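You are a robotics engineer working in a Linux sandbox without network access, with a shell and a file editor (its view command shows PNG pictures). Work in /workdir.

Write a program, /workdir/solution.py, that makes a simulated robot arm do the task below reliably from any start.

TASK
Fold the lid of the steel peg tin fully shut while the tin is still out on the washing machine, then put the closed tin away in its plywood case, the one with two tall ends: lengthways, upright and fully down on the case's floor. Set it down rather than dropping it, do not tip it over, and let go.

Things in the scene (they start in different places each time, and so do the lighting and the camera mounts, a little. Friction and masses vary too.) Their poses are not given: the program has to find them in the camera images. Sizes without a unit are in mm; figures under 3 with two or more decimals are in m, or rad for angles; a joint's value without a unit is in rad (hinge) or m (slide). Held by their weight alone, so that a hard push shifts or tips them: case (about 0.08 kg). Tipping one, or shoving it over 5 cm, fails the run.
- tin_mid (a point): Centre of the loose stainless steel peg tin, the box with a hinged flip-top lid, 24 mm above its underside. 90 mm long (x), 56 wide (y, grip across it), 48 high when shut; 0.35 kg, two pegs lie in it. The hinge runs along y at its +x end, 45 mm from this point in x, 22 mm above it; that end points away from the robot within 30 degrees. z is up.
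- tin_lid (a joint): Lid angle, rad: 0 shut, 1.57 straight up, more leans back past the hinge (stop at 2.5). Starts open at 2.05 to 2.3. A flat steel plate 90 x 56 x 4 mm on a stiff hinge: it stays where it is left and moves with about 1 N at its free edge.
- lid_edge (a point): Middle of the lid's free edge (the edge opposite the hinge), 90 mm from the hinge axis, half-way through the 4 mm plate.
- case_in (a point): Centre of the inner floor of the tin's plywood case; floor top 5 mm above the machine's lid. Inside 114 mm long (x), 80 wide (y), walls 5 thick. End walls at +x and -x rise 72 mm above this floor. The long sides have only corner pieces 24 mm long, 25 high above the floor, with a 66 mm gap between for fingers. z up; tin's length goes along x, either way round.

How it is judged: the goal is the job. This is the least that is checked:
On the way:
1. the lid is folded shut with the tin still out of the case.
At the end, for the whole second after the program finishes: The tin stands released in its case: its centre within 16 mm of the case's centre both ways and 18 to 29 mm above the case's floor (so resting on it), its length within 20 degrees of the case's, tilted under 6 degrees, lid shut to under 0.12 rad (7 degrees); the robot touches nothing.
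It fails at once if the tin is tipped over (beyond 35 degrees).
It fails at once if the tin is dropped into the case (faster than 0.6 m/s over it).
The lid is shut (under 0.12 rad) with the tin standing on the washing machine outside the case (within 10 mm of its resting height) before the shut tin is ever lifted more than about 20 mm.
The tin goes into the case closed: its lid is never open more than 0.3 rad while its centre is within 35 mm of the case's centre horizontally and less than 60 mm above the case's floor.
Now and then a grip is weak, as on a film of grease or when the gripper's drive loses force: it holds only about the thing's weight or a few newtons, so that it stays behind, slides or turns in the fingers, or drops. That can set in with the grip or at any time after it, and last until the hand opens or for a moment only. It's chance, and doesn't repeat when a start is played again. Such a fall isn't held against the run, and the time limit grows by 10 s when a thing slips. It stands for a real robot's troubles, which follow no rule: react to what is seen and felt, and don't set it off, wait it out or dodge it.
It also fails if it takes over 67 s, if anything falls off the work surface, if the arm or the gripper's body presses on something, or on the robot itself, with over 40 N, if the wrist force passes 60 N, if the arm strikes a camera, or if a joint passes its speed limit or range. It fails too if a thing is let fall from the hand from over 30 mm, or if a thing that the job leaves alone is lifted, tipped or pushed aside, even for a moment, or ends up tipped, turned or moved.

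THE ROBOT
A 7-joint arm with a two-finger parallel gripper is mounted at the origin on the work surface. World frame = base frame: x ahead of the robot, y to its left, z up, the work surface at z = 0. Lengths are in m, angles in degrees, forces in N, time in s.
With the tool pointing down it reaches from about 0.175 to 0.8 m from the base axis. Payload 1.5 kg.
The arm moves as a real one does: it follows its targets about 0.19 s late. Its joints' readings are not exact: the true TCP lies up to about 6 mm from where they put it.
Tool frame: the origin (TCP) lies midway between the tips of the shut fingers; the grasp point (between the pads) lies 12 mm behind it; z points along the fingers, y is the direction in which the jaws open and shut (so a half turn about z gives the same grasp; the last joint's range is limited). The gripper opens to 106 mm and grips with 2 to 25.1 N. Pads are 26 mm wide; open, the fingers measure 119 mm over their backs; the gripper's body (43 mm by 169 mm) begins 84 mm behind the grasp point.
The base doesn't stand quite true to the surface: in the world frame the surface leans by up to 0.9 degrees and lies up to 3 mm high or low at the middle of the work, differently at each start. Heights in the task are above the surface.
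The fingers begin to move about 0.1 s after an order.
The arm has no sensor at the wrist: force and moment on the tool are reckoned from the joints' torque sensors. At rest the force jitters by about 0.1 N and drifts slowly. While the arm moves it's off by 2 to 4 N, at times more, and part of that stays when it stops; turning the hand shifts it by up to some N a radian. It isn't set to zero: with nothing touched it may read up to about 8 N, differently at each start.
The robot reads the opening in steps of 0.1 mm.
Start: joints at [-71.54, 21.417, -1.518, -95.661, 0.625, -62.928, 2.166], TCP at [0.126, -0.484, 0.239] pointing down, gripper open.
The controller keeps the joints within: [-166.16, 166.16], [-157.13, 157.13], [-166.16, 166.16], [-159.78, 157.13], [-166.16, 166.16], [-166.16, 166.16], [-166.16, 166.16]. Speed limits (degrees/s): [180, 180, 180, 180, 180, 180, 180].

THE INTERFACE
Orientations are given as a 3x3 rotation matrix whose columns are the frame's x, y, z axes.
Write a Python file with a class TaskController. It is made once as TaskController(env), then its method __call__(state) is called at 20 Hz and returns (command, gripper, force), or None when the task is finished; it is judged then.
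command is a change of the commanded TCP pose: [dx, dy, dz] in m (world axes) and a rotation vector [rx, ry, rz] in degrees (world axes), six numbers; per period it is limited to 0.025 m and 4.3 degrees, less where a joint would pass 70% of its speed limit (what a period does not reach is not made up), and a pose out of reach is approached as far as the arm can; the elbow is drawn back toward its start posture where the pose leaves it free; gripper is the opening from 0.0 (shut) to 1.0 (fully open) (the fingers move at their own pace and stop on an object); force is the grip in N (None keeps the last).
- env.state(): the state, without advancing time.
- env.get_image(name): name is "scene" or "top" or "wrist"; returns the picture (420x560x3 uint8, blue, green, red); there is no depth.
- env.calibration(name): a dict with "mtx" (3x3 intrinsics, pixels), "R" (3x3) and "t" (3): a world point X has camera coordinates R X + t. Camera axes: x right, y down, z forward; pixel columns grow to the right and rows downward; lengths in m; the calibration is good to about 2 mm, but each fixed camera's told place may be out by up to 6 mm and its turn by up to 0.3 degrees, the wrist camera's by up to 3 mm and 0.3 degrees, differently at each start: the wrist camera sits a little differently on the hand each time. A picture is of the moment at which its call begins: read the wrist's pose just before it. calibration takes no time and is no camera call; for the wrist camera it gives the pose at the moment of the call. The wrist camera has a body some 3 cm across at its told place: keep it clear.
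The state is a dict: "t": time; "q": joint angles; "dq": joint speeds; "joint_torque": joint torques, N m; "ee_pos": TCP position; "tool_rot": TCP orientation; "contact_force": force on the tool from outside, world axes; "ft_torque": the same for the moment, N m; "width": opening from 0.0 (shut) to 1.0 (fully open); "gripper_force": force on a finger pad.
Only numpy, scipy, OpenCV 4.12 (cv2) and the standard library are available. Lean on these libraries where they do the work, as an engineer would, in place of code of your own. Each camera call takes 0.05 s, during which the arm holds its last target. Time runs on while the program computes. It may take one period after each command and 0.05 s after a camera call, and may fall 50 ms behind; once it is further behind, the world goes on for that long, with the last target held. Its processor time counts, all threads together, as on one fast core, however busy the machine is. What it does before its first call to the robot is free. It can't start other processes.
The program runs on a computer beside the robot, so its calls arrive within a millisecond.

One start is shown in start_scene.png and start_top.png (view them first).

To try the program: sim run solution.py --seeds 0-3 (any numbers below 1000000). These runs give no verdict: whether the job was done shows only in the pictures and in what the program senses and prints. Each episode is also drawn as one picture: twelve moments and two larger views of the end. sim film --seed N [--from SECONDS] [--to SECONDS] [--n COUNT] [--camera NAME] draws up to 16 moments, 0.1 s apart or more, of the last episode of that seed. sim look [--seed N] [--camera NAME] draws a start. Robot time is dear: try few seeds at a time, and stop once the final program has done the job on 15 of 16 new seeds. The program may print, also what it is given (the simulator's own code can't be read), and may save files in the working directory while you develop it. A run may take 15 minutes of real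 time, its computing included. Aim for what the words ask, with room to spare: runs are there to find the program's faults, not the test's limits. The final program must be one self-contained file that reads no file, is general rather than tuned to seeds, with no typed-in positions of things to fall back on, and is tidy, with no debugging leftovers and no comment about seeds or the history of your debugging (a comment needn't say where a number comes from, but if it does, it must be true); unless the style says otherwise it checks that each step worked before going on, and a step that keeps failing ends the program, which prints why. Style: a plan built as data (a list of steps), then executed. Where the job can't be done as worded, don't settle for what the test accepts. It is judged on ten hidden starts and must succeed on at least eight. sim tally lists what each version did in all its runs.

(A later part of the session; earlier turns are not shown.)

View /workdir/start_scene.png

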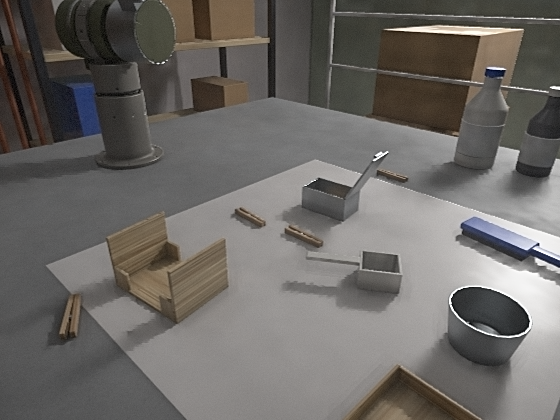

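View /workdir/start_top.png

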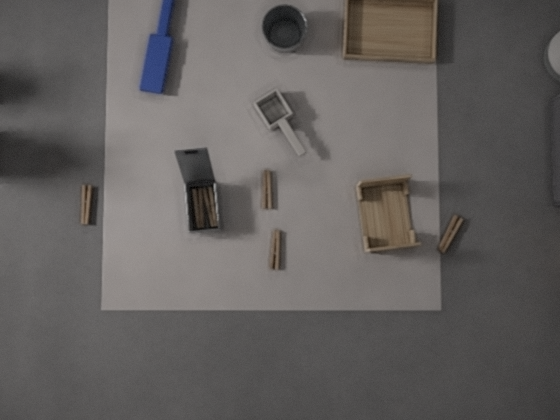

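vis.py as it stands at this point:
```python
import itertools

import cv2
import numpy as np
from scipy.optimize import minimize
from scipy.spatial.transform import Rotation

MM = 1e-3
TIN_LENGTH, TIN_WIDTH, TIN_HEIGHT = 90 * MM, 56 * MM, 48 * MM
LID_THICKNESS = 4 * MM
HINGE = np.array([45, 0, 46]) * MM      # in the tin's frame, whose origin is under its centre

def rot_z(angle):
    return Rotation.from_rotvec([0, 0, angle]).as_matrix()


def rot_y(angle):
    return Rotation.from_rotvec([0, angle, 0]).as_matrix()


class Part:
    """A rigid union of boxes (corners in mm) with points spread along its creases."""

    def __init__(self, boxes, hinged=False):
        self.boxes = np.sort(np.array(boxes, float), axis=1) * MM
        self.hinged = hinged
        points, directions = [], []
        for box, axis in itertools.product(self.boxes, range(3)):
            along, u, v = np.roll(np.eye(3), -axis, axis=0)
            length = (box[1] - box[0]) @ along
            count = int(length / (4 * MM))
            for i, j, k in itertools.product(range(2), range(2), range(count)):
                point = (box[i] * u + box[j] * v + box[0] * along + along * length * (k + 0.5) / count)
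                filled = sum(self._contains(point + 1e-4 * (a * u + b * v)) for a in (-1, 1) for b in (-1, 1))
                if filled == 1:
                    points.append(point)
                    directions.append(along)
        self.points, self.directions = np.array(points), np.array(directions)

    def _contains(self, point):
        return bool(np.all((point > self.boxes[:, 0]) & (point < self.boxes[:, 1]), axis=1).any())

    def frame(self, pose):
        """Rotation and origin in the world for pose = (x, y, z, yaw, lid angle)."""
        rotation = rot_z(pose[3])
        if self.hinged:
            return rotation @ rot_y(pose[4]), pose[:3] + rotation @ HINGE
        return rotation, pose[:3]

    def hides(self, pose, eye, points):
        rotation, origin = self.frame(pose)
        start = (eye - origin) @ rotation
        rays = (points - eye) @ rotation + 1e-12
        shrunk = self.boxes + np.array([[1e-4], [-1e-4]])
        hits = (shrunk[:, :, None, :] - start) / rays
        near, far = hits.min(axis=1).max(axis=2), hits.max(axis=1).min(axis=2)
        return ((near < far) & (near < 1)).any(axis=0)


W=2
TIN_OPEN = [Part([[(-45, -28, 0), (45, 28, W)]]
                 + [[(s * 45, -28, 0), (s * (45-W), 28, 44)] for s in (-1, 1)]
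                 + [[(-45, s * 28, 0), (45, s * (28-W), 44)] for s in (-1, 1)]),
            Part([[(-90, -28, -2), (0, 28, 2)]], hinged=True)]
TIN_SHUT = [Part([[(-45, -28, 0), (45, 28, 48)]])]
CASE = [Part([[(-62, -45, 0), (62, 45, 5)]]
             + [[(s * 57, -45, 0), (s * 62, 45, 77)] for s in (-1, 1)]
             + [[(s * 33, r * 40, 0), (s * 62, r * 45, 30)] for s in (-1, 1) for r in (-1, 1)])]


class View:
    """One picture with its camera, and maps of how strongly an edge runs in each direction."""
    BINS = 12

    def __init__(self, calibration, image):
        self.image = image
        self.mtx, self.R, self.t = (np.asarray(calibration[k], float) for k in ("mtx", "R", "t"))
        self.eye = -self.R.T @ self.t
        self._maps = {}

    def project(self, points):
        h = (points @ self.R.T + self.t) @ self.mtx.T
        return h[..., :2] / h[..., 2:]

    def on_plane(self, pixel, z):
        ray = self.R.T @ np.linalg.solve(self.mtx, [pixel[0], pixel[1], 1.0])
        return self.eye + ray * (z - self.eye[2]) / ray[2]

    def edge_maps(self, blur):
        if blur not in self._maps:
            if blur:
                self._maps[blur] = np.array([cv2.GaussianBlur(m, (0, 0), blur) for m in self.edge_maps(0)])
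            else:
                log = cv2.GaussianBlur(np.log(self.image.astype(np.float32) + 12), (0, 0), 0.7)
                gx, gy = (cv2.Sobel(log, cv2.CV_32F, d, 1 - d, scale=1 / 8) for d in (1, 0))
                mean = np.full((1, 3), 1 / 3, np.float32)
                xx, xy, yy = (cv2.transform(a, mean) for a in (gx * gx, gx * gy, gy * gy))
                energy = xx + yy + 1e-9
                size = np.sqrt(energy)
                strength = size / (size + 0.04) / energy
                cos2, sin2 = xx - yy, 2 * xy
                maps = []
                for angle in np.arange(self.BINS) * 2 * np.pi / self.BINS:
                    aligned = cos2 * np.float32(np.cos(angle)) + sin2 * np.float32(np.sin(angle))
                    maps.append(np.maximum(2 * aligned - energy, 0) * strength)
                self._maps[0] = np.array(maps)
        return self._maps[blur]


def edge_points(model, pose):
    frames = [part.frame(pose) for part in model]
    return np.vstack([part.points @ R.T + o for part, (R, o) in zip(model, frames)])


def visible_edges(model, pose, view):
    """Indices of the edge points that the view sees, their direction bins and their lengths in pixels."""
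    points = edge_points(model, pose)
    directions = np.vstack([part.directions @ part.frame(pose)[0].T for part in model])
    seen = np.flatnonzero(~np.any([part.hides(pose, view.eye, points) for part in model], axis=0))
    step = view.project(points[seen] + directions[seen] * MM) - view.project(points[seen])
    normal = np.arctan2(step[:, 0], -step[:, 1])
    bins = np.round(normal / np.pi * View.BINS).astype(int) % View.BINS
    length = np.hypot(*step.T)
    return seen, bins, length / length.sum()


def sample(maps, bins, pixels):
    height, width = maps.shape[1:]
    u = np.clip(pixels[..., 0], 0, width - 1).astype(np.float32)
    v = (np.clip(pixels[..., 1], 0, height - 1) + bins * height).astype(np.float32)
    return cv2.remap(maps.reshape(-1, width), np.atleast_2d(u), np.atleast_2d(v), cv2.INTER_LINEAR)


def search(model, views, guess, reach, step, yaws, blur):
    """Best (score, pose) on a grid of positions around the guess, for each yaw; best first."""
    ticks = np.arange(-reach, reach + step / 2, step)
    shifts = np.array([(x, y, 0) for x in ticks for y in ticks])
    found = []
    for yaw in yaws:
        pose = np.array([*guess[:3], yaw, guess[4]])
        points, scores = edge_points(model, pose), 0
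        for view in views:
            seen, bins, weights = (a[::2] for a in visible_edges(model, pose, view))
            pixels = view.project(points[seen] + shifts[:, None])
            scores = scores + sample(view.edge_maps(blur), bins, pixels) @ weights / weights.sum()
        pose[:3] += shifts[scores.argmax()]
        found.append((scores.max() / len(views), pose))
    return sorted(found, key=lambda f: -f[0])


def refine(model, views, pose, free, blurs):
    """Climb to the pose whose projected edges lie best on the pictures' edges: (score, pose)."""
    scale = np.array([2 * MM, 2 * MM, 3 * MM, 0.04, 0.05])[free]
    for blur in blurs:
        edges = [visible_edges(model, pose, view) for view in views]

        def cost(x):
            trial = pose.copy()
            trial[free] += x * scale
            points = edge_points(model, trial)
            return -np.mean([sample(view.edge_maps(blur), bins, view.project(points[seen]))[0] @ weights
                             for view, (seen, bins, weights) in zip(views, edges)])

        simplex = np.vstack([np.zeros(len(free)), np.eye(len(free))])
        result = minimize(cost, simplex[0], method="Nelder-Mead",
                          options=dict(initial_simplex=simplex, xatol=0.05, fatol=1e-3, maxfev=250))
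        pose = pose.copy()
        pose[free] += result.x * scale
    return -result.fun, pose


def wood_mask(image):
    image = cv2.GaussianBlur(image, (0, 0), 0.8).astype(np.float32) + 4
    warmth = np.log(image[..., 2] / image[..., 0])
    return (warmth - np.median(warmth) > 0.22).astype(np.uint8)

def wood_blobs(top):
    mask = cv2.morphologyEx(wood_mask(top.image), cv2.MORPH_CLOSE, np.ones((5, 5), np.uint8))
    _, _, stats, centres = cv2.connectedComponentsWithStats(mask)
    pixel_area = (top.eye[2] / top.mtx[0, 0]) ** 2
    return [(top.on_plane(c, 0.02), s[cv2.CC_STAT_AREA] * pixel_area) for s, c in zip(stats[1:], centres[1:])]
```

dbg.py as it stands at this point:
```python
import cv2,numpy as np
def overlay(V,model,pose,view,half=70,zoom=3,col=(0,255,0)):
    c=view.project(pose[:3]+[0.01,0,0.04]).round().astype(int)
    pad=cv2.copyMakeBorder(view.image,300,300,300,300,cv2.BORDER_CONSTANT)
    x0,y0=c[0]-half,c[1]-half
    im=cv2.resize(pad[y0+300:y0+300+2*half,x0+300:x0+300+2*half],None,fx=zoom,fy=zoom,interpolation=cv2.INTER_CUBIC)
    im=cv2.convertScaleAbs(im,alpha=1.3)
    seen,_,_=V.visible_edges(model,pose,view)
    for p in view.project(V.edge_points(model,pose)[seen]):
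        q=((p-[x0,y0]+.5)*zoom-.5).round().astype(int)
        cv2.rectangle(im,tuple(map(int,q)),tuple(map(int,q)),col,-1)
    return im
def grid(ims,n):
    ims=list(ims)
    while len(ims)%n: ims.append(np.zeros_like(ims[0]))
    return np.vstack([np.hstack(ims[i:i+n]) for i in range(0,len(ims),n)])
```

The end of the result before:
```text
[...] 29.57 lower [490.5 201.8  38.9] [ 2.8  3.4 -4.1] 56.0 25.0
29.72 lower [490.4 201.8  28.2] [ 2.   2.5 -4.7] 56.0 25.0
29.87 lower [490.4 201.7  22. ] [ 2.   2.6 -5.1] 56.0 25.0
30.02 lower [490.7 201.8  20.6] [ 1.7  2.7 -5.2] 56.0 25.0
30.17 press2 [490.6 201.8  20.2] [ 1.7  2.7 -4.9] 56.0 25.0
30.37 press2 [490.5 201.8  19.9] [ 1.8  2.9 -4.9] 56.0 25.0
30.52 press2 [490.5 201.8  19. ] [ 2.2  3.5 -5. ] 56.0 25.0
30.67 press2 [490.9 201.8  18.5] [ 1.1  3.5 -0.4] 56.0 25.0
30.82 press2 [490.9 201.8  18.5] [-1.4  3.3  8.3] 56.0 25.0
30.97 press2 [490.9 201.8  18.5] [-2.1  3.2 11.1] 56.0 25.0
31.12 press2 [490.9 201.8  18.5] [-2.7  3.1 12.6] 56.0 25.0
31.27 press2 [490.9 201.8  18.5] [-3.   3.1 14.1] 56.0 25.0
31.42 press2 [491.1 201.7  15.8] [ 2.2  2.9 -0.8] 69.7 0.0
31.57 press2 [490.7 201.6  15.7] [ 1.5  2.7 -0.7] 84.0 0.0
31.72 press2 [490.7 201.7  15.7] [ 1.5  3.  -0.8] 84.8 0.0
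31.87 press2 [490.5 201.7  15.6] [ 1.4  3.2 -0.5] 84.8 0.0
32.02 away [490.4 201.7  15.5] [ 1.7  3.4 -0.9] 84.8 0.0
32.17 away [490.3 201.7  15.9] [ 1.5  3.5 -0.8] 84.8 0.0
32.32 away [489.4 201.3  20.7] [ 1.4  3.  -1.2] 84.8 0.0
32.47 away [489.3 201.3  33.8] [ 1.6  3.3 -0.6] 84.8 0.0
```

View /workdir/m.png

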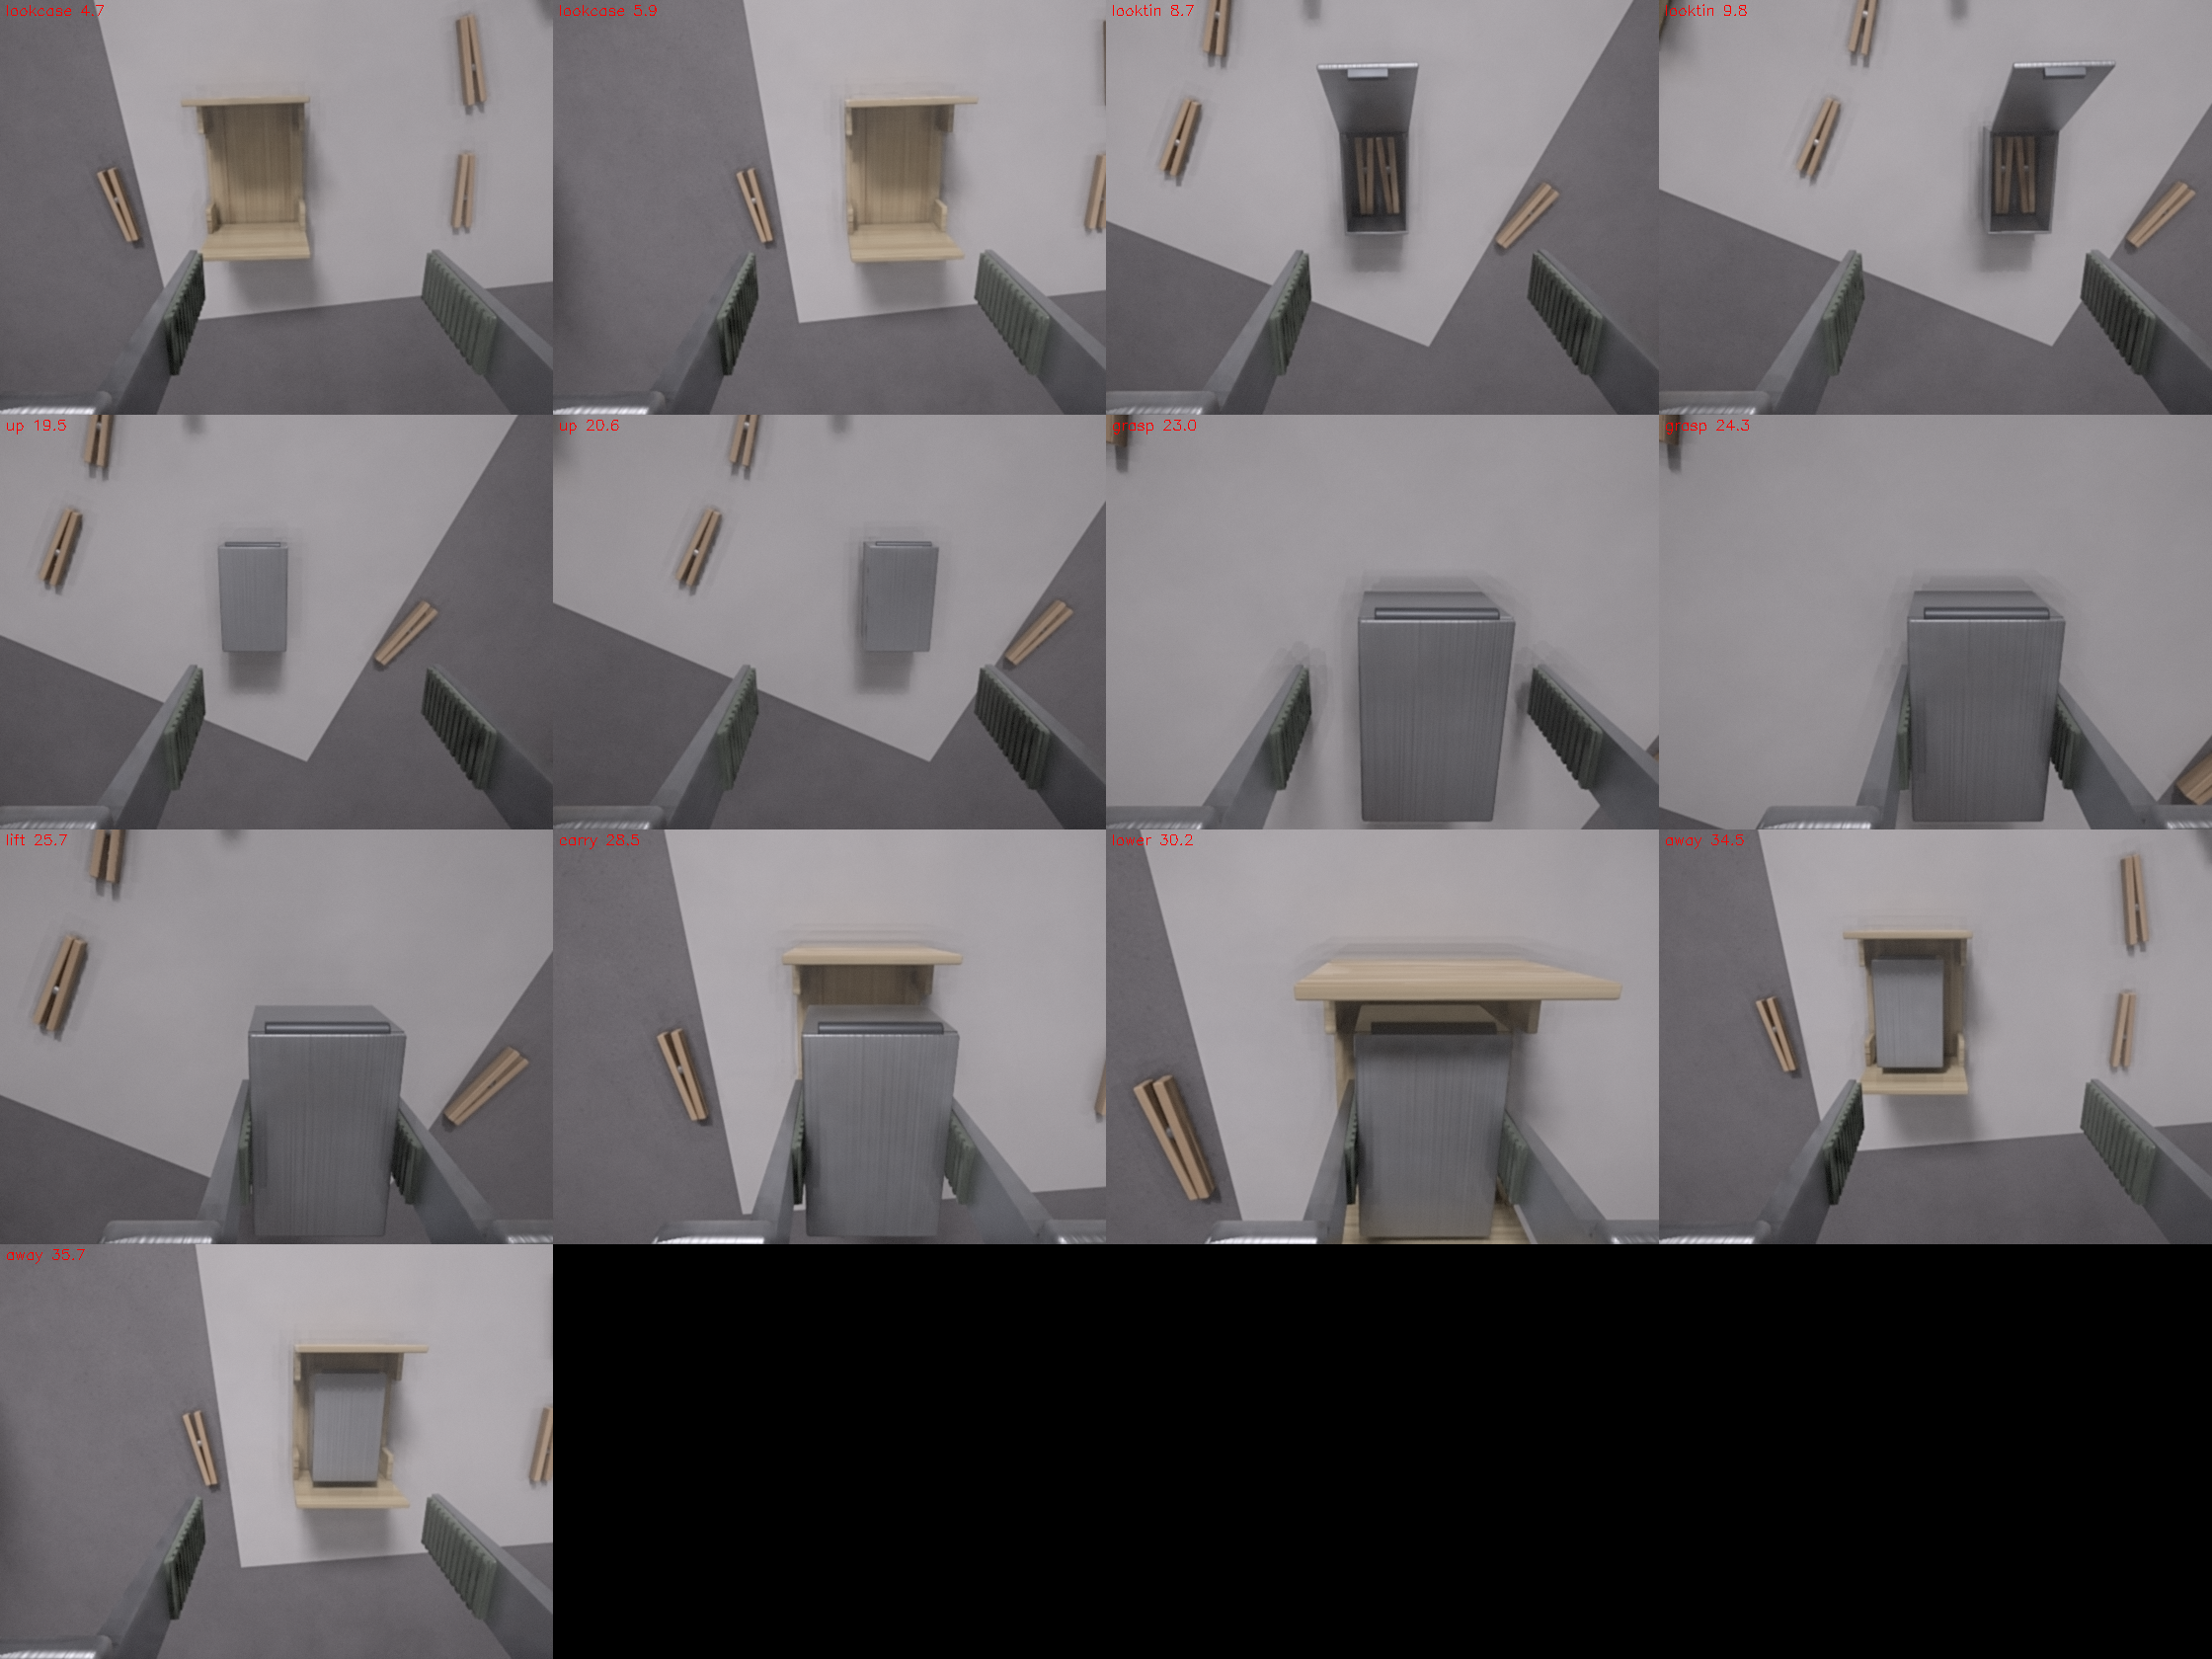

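```bash
cd /workdir; cat > t2.py <<'E'
import vis as V,dbg,pickle,numpy as np,cv2
np.set_printoptions(precision=4,suppress=True)
r=pickle.load(open('data/r_221545767.pkl','rb'))
W=[V.View(c,im) for n,c,im,st,tag in r['views'] if n=='wrist']
ims=[]
for z in (-.0074,-.004,0,.003):
    p=np.array([.49,.202,z,-.0815,0])
    s,p=V.refine(V.CASE,W[:2],p,[0,1,3],[1,0]);print(s,p)
    if z in(-.0074,0): ims+=[dbg.overlay(V,V.CASE,p,w,100,4) for w in W[:2]]
p=np.array([ 0.489,-0.1766,0.,0.461,2.0633])
ims+=[dbg.overlay(V,V.TIN_OPEN,p,w,100,4) for w in W[2:4]]
cv2.imwrite('m.png',dbg.grid(ims,2))
E
python3 t2.py
```

View /workdir/m.png

View /workdir/pics/part_0_1.png

```text
0.379548796122274 [ 0.49    0.202  -0.0074 -0.0809  0.    ]
0.3579154812087052 [ 0.4902  0.2016 -0.004  -0.081   0.    ]
0.3717953969308118 [ 0.4902  0.2017  0.     -0.0853  0.    ]
0.3621672524188002 [ 0.4904  0.2017  0.003  -0.0819  0.    ]
```

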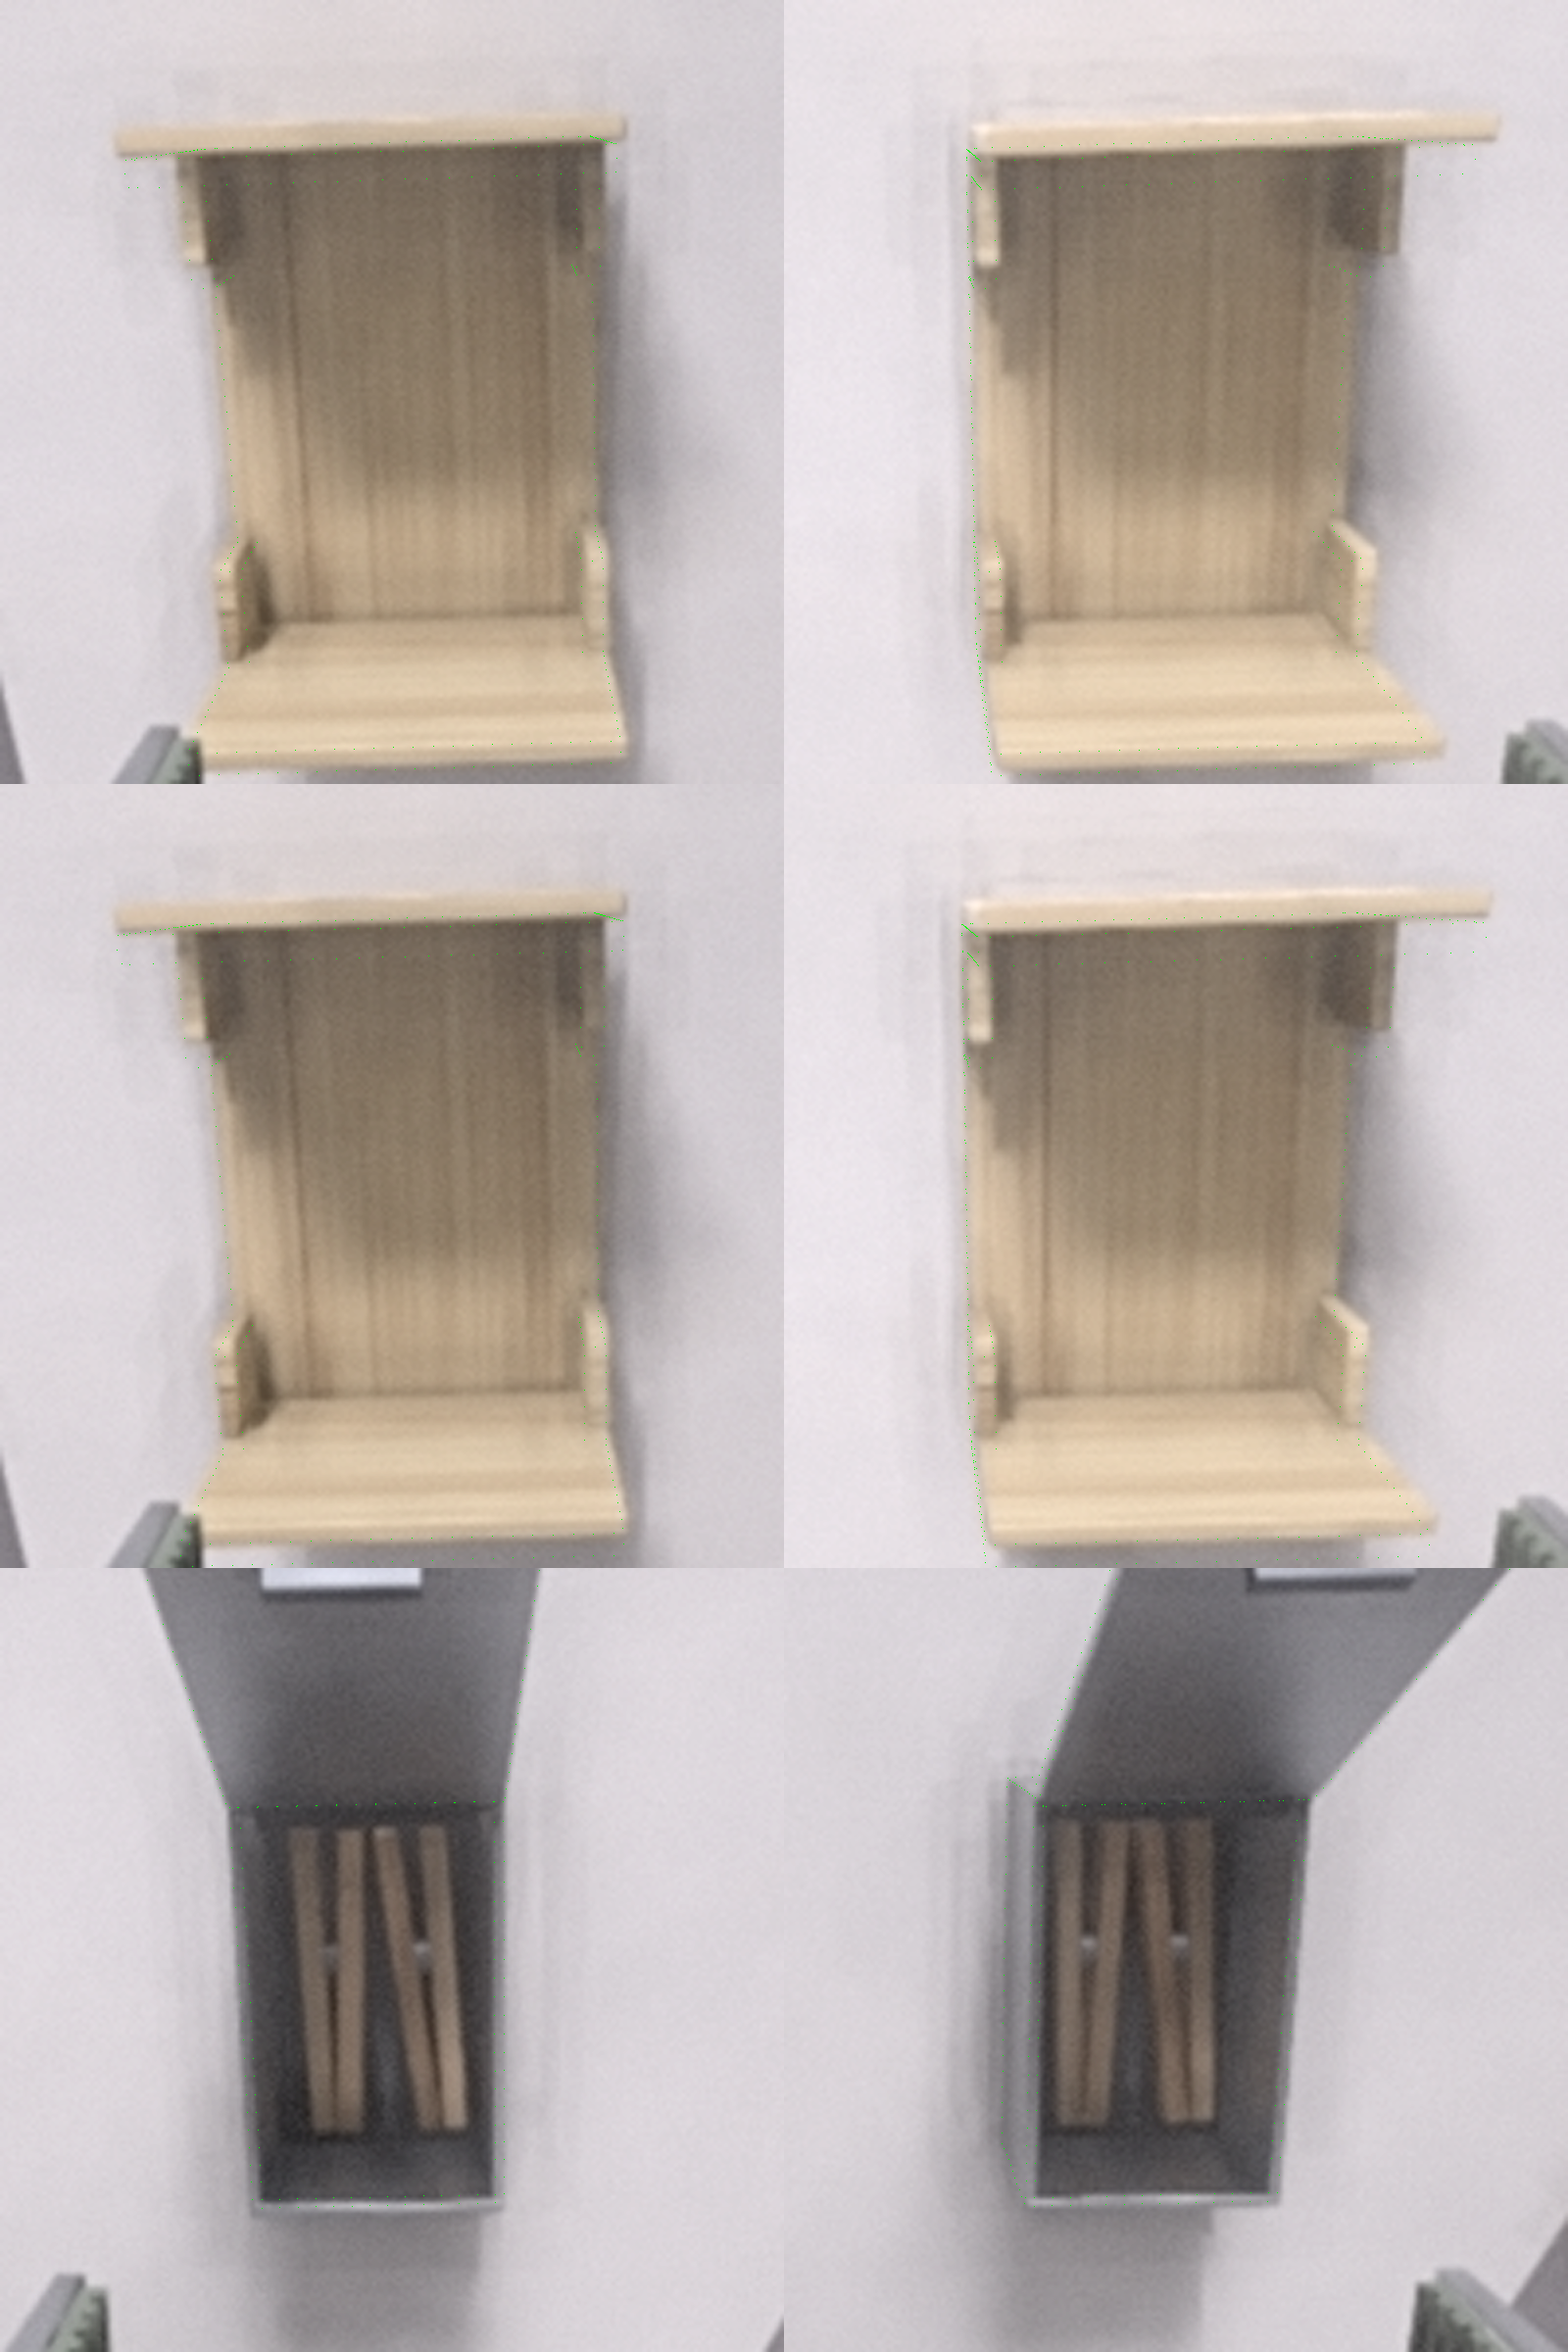

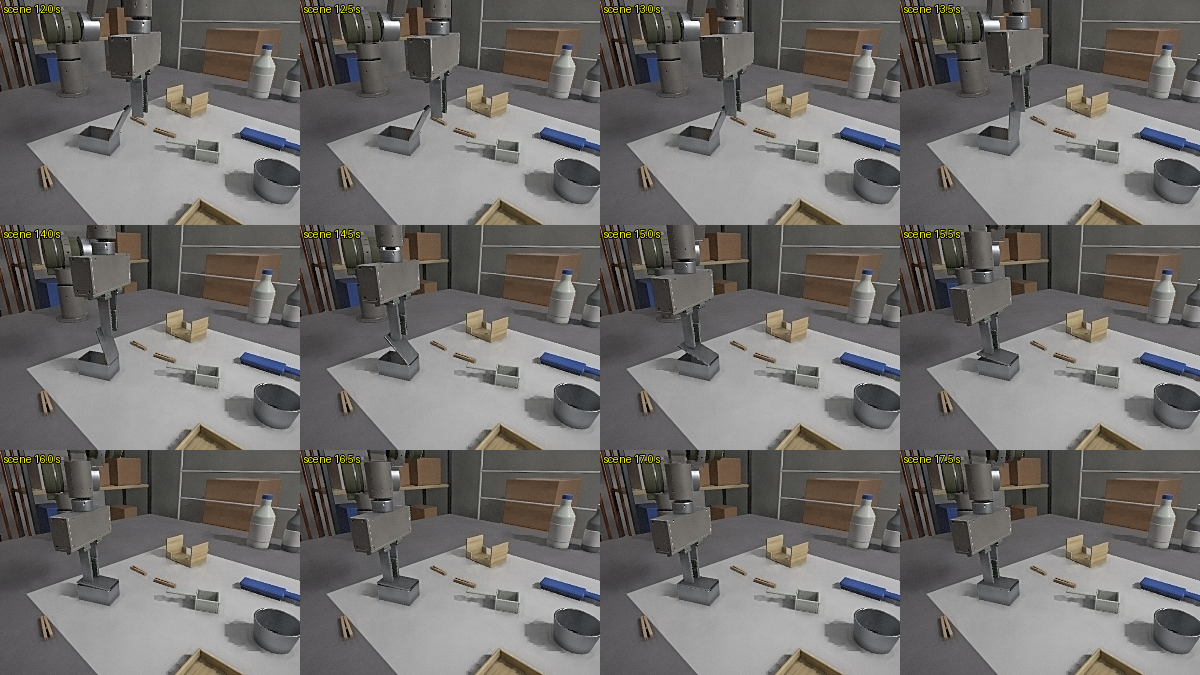

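```bash
cd /workdir; python3 - <<'E'
s=open('vis.py').read()
s=s.replace('''                log = cv2.GaussianBlur(np.log(self.image.astype(np.float32) + 12), (0, 0), 0.7)
''','''                log = cv2.GaussianBlur(np.log(self.image.astype(np.float32) + 12), (0, 0), 0.7)
                log = cv2.transform(log, np.array([[1 / 3, 1 / 3, 1 / 3], [-K, 0, K]], np.float32))
''').replace("mean = np.full((1, 3), 1 / 3, np.float32)","mean = np.ones((1, 2), np.float32)").replace("W=2\n","W=2\nK=1.0\n")
open('vis.py','w').write(s)
d=open('dbg.py').read().replace("tuple(map(int,q)),col","tuple(map(int,q+1)),col").replace("(0,255,0)","(0,0,255)")
open('dbg.py','w').write(d)
E
cat > t2.py <<'E'
import vis as V,dbg,pickle,numpy as np,cv2
np.set_printoptions(precision=4,suppress=True)
r=pickle.load(open('data/r_221545767.pkl','rb'))
for K in (0,0.7,1.5):
  V.K=K
  W=[V.View(c,im) for n,c,im,st,tag in r['views'] if n=='wrist']
  for x in (.485,.49,.495):
    p=np.array([x,.202,0,-.0815,0])
    s,p=V.refine(V.CASE,W[:2],p,[0,1,2,3],[1,0]);print(K,s,p)
  print(V.search(V.CASE,W[:2],np.array([.49,.2,0,0,0]),.02,.002,[-.08],2.0))
ims=[dbg.overlay(V,V.CASE,p,w,100,4) for w in W[:2]]
cv2.imwrite('m.png',dbg.grid(ims,2))
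E
python3 t2.py
```

View /workdir/m.png

```text
0 0.36065592377904354 [ 0.4903  0.2018  0.0011 -0.0861  0.    ]
0 0.3608143126383153 [ 0.4903  0.2018  0.0011 -0.0864  0.    ]
0 0.3603215714500856 [ 0.4953  0.2015  0.0023 -0.0862  0.    ]
[(np.float64(0.28486232028469366), array([ 0.492,  0.202,  0.   , -0.08 ,  0.   ]))]
0.7 0.39303186992418293 [ 0.49    0.2016 -0.0072 -0.0831  0.    ]
0.7 0.3878320470529051 [ 0.4902  0.2015  0.0006 -0.0847  0.    ]
0.7 0.4188711303186079 [ 0.4954  0.2014  0.0028 -0.0853  0.    ]
[(np.float64(0.32013794938347495), array([ 0.496,  0.202,  0.   , -0.08 ,  0.   ]))]
1.5 0.43549807801791807 [ 0.4901  0.2013 -0.0065 -0.0822  0.    ]
1.5 0.43576877896916155 [ 0.4901  0.2014 -0.0065 -0.0841  0.    ]
1.5 0.49946667479182333 [ 0.4955  0.2013  0.0035 -0.0825  0.    ]
[(np.float64(0.3953244859911983), array([ 0.496,  0.202,  0.   , -0.08 ,  0.   ]))]
```

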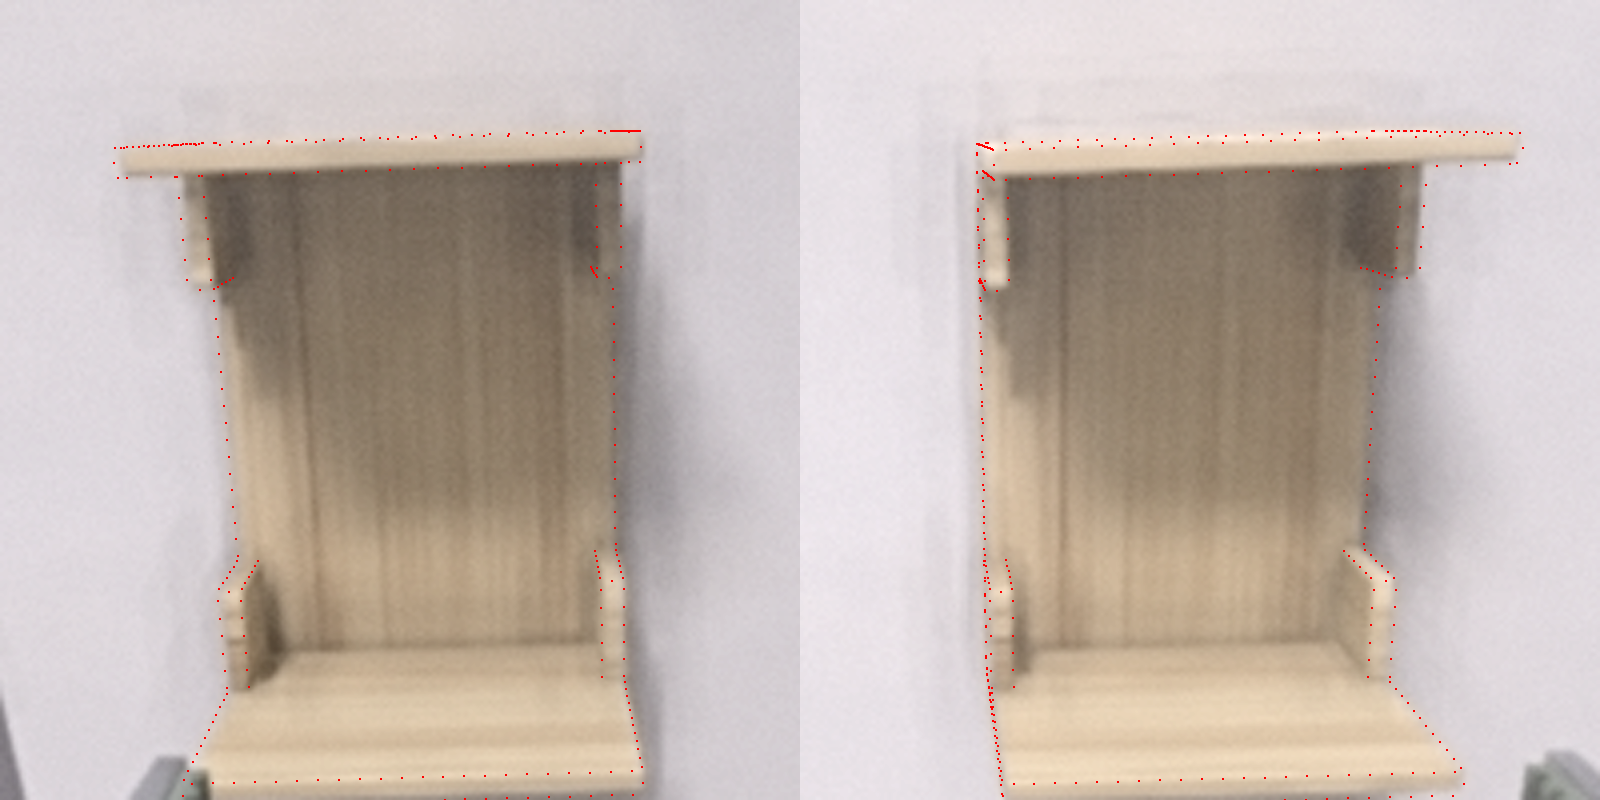

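```bash
cd /workdir; sed -i 's/^K=1.0/K=1.5/' vis.py; cat > t3.py <<'E'
import vis as V,dbg,pickle,glob,numpy as np,cv2
np.set_printoptions(precision=4,suppress=True)
ims=[]
for f in sorted(glob.glob('data/s0*')):
    d=pickle.load(open(f,'rb'))
    im=d['top'][1]
    g=cv2.GaussianBlur(np.log(cv2.cvtColor(im,cv2.COLOR_BGR2GRAY).astype(np.float32)+12),(0,0),.7)
    m=np.hypot(cv2.Sobel(g,5,1,0,scale=1/8),cv2.Sobel(g,5,0,1,scale=1/8))
    o=im.copy();o[(m>0.045)]=(0,0,255);o[V.wood_mask(im)>0]=(0,255,255)
    ims.append(o[:340,60:500])
cv2.imwrite('m.png',dbg.grid(ims,4))
d=pickle.load(open(sorted(glob.glob('data/s0*'))[0],'rb'))
cv2.imwrite('m2.png',np.hstack([cv2.resize(d['scene'][1][220:320,280:430],None,fx=6,fy=6),cv2.resize(d['top'][1][80:180,220:370],None,fx=6,fy=6)]))
E
python3 t3.py
```

View /workdir/m.png

View /workdir/m2.png

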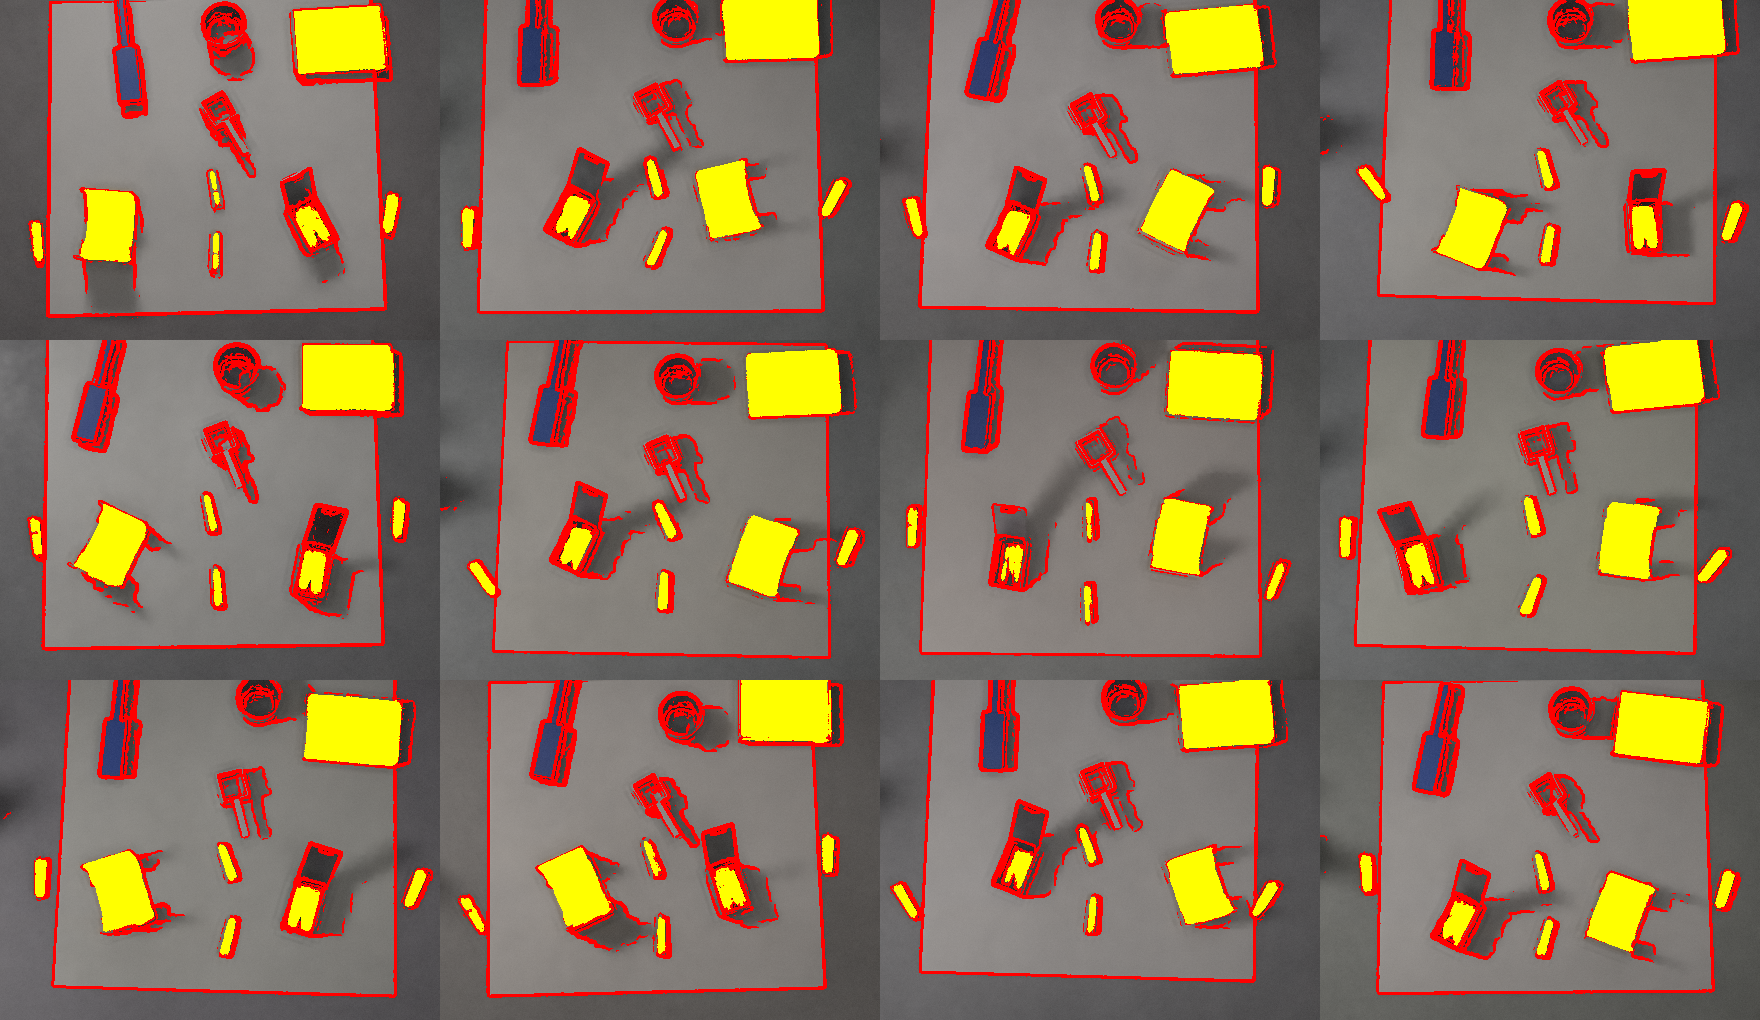

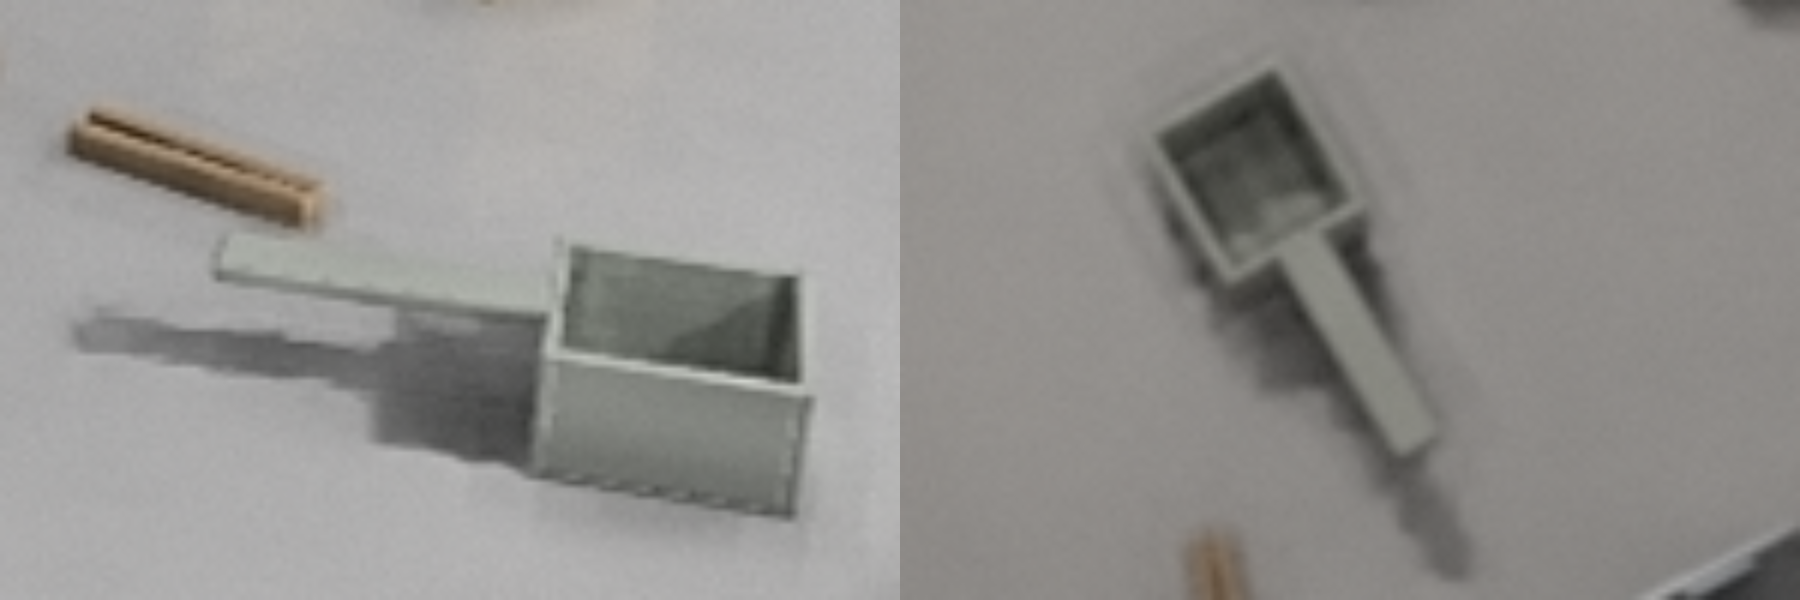

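```bash
cd /workdir; cat > t4.py <<'E'
import vis as V,pickle,glob,numpy as np
d=pickle.load(open(sorted(glob.glob('data/s0*'))[0],'rb'))
v=V.View(*d['scene'])
for b,t in (((795,516),(810,397)),((535,472),(548,350)),((303,228),(303,200))):
    B=v.on_plane((b[0]/6+280,b[1]/6+220),0)
    zs=np.arange(0,.06,.0005);p=v.project(B+np.outer(zs,[0,0,1]))
    print(B,zs[np.abs(p[:,1]-(t[1]/6+220)).argmin()])
print(v.on_plane((215/6+280,262/6+220),.03))
E
python3 t4.py
```

```text
[ 0.7452203  -0.02606655  0.        ] 0.029
[ 0.69867643 -0.05077033  0.        ] 0.03
[ 0.59935448 -0.00473063  0.        ] 0.008
[ 0.62675849 -0.07185489  0.03      ]
```

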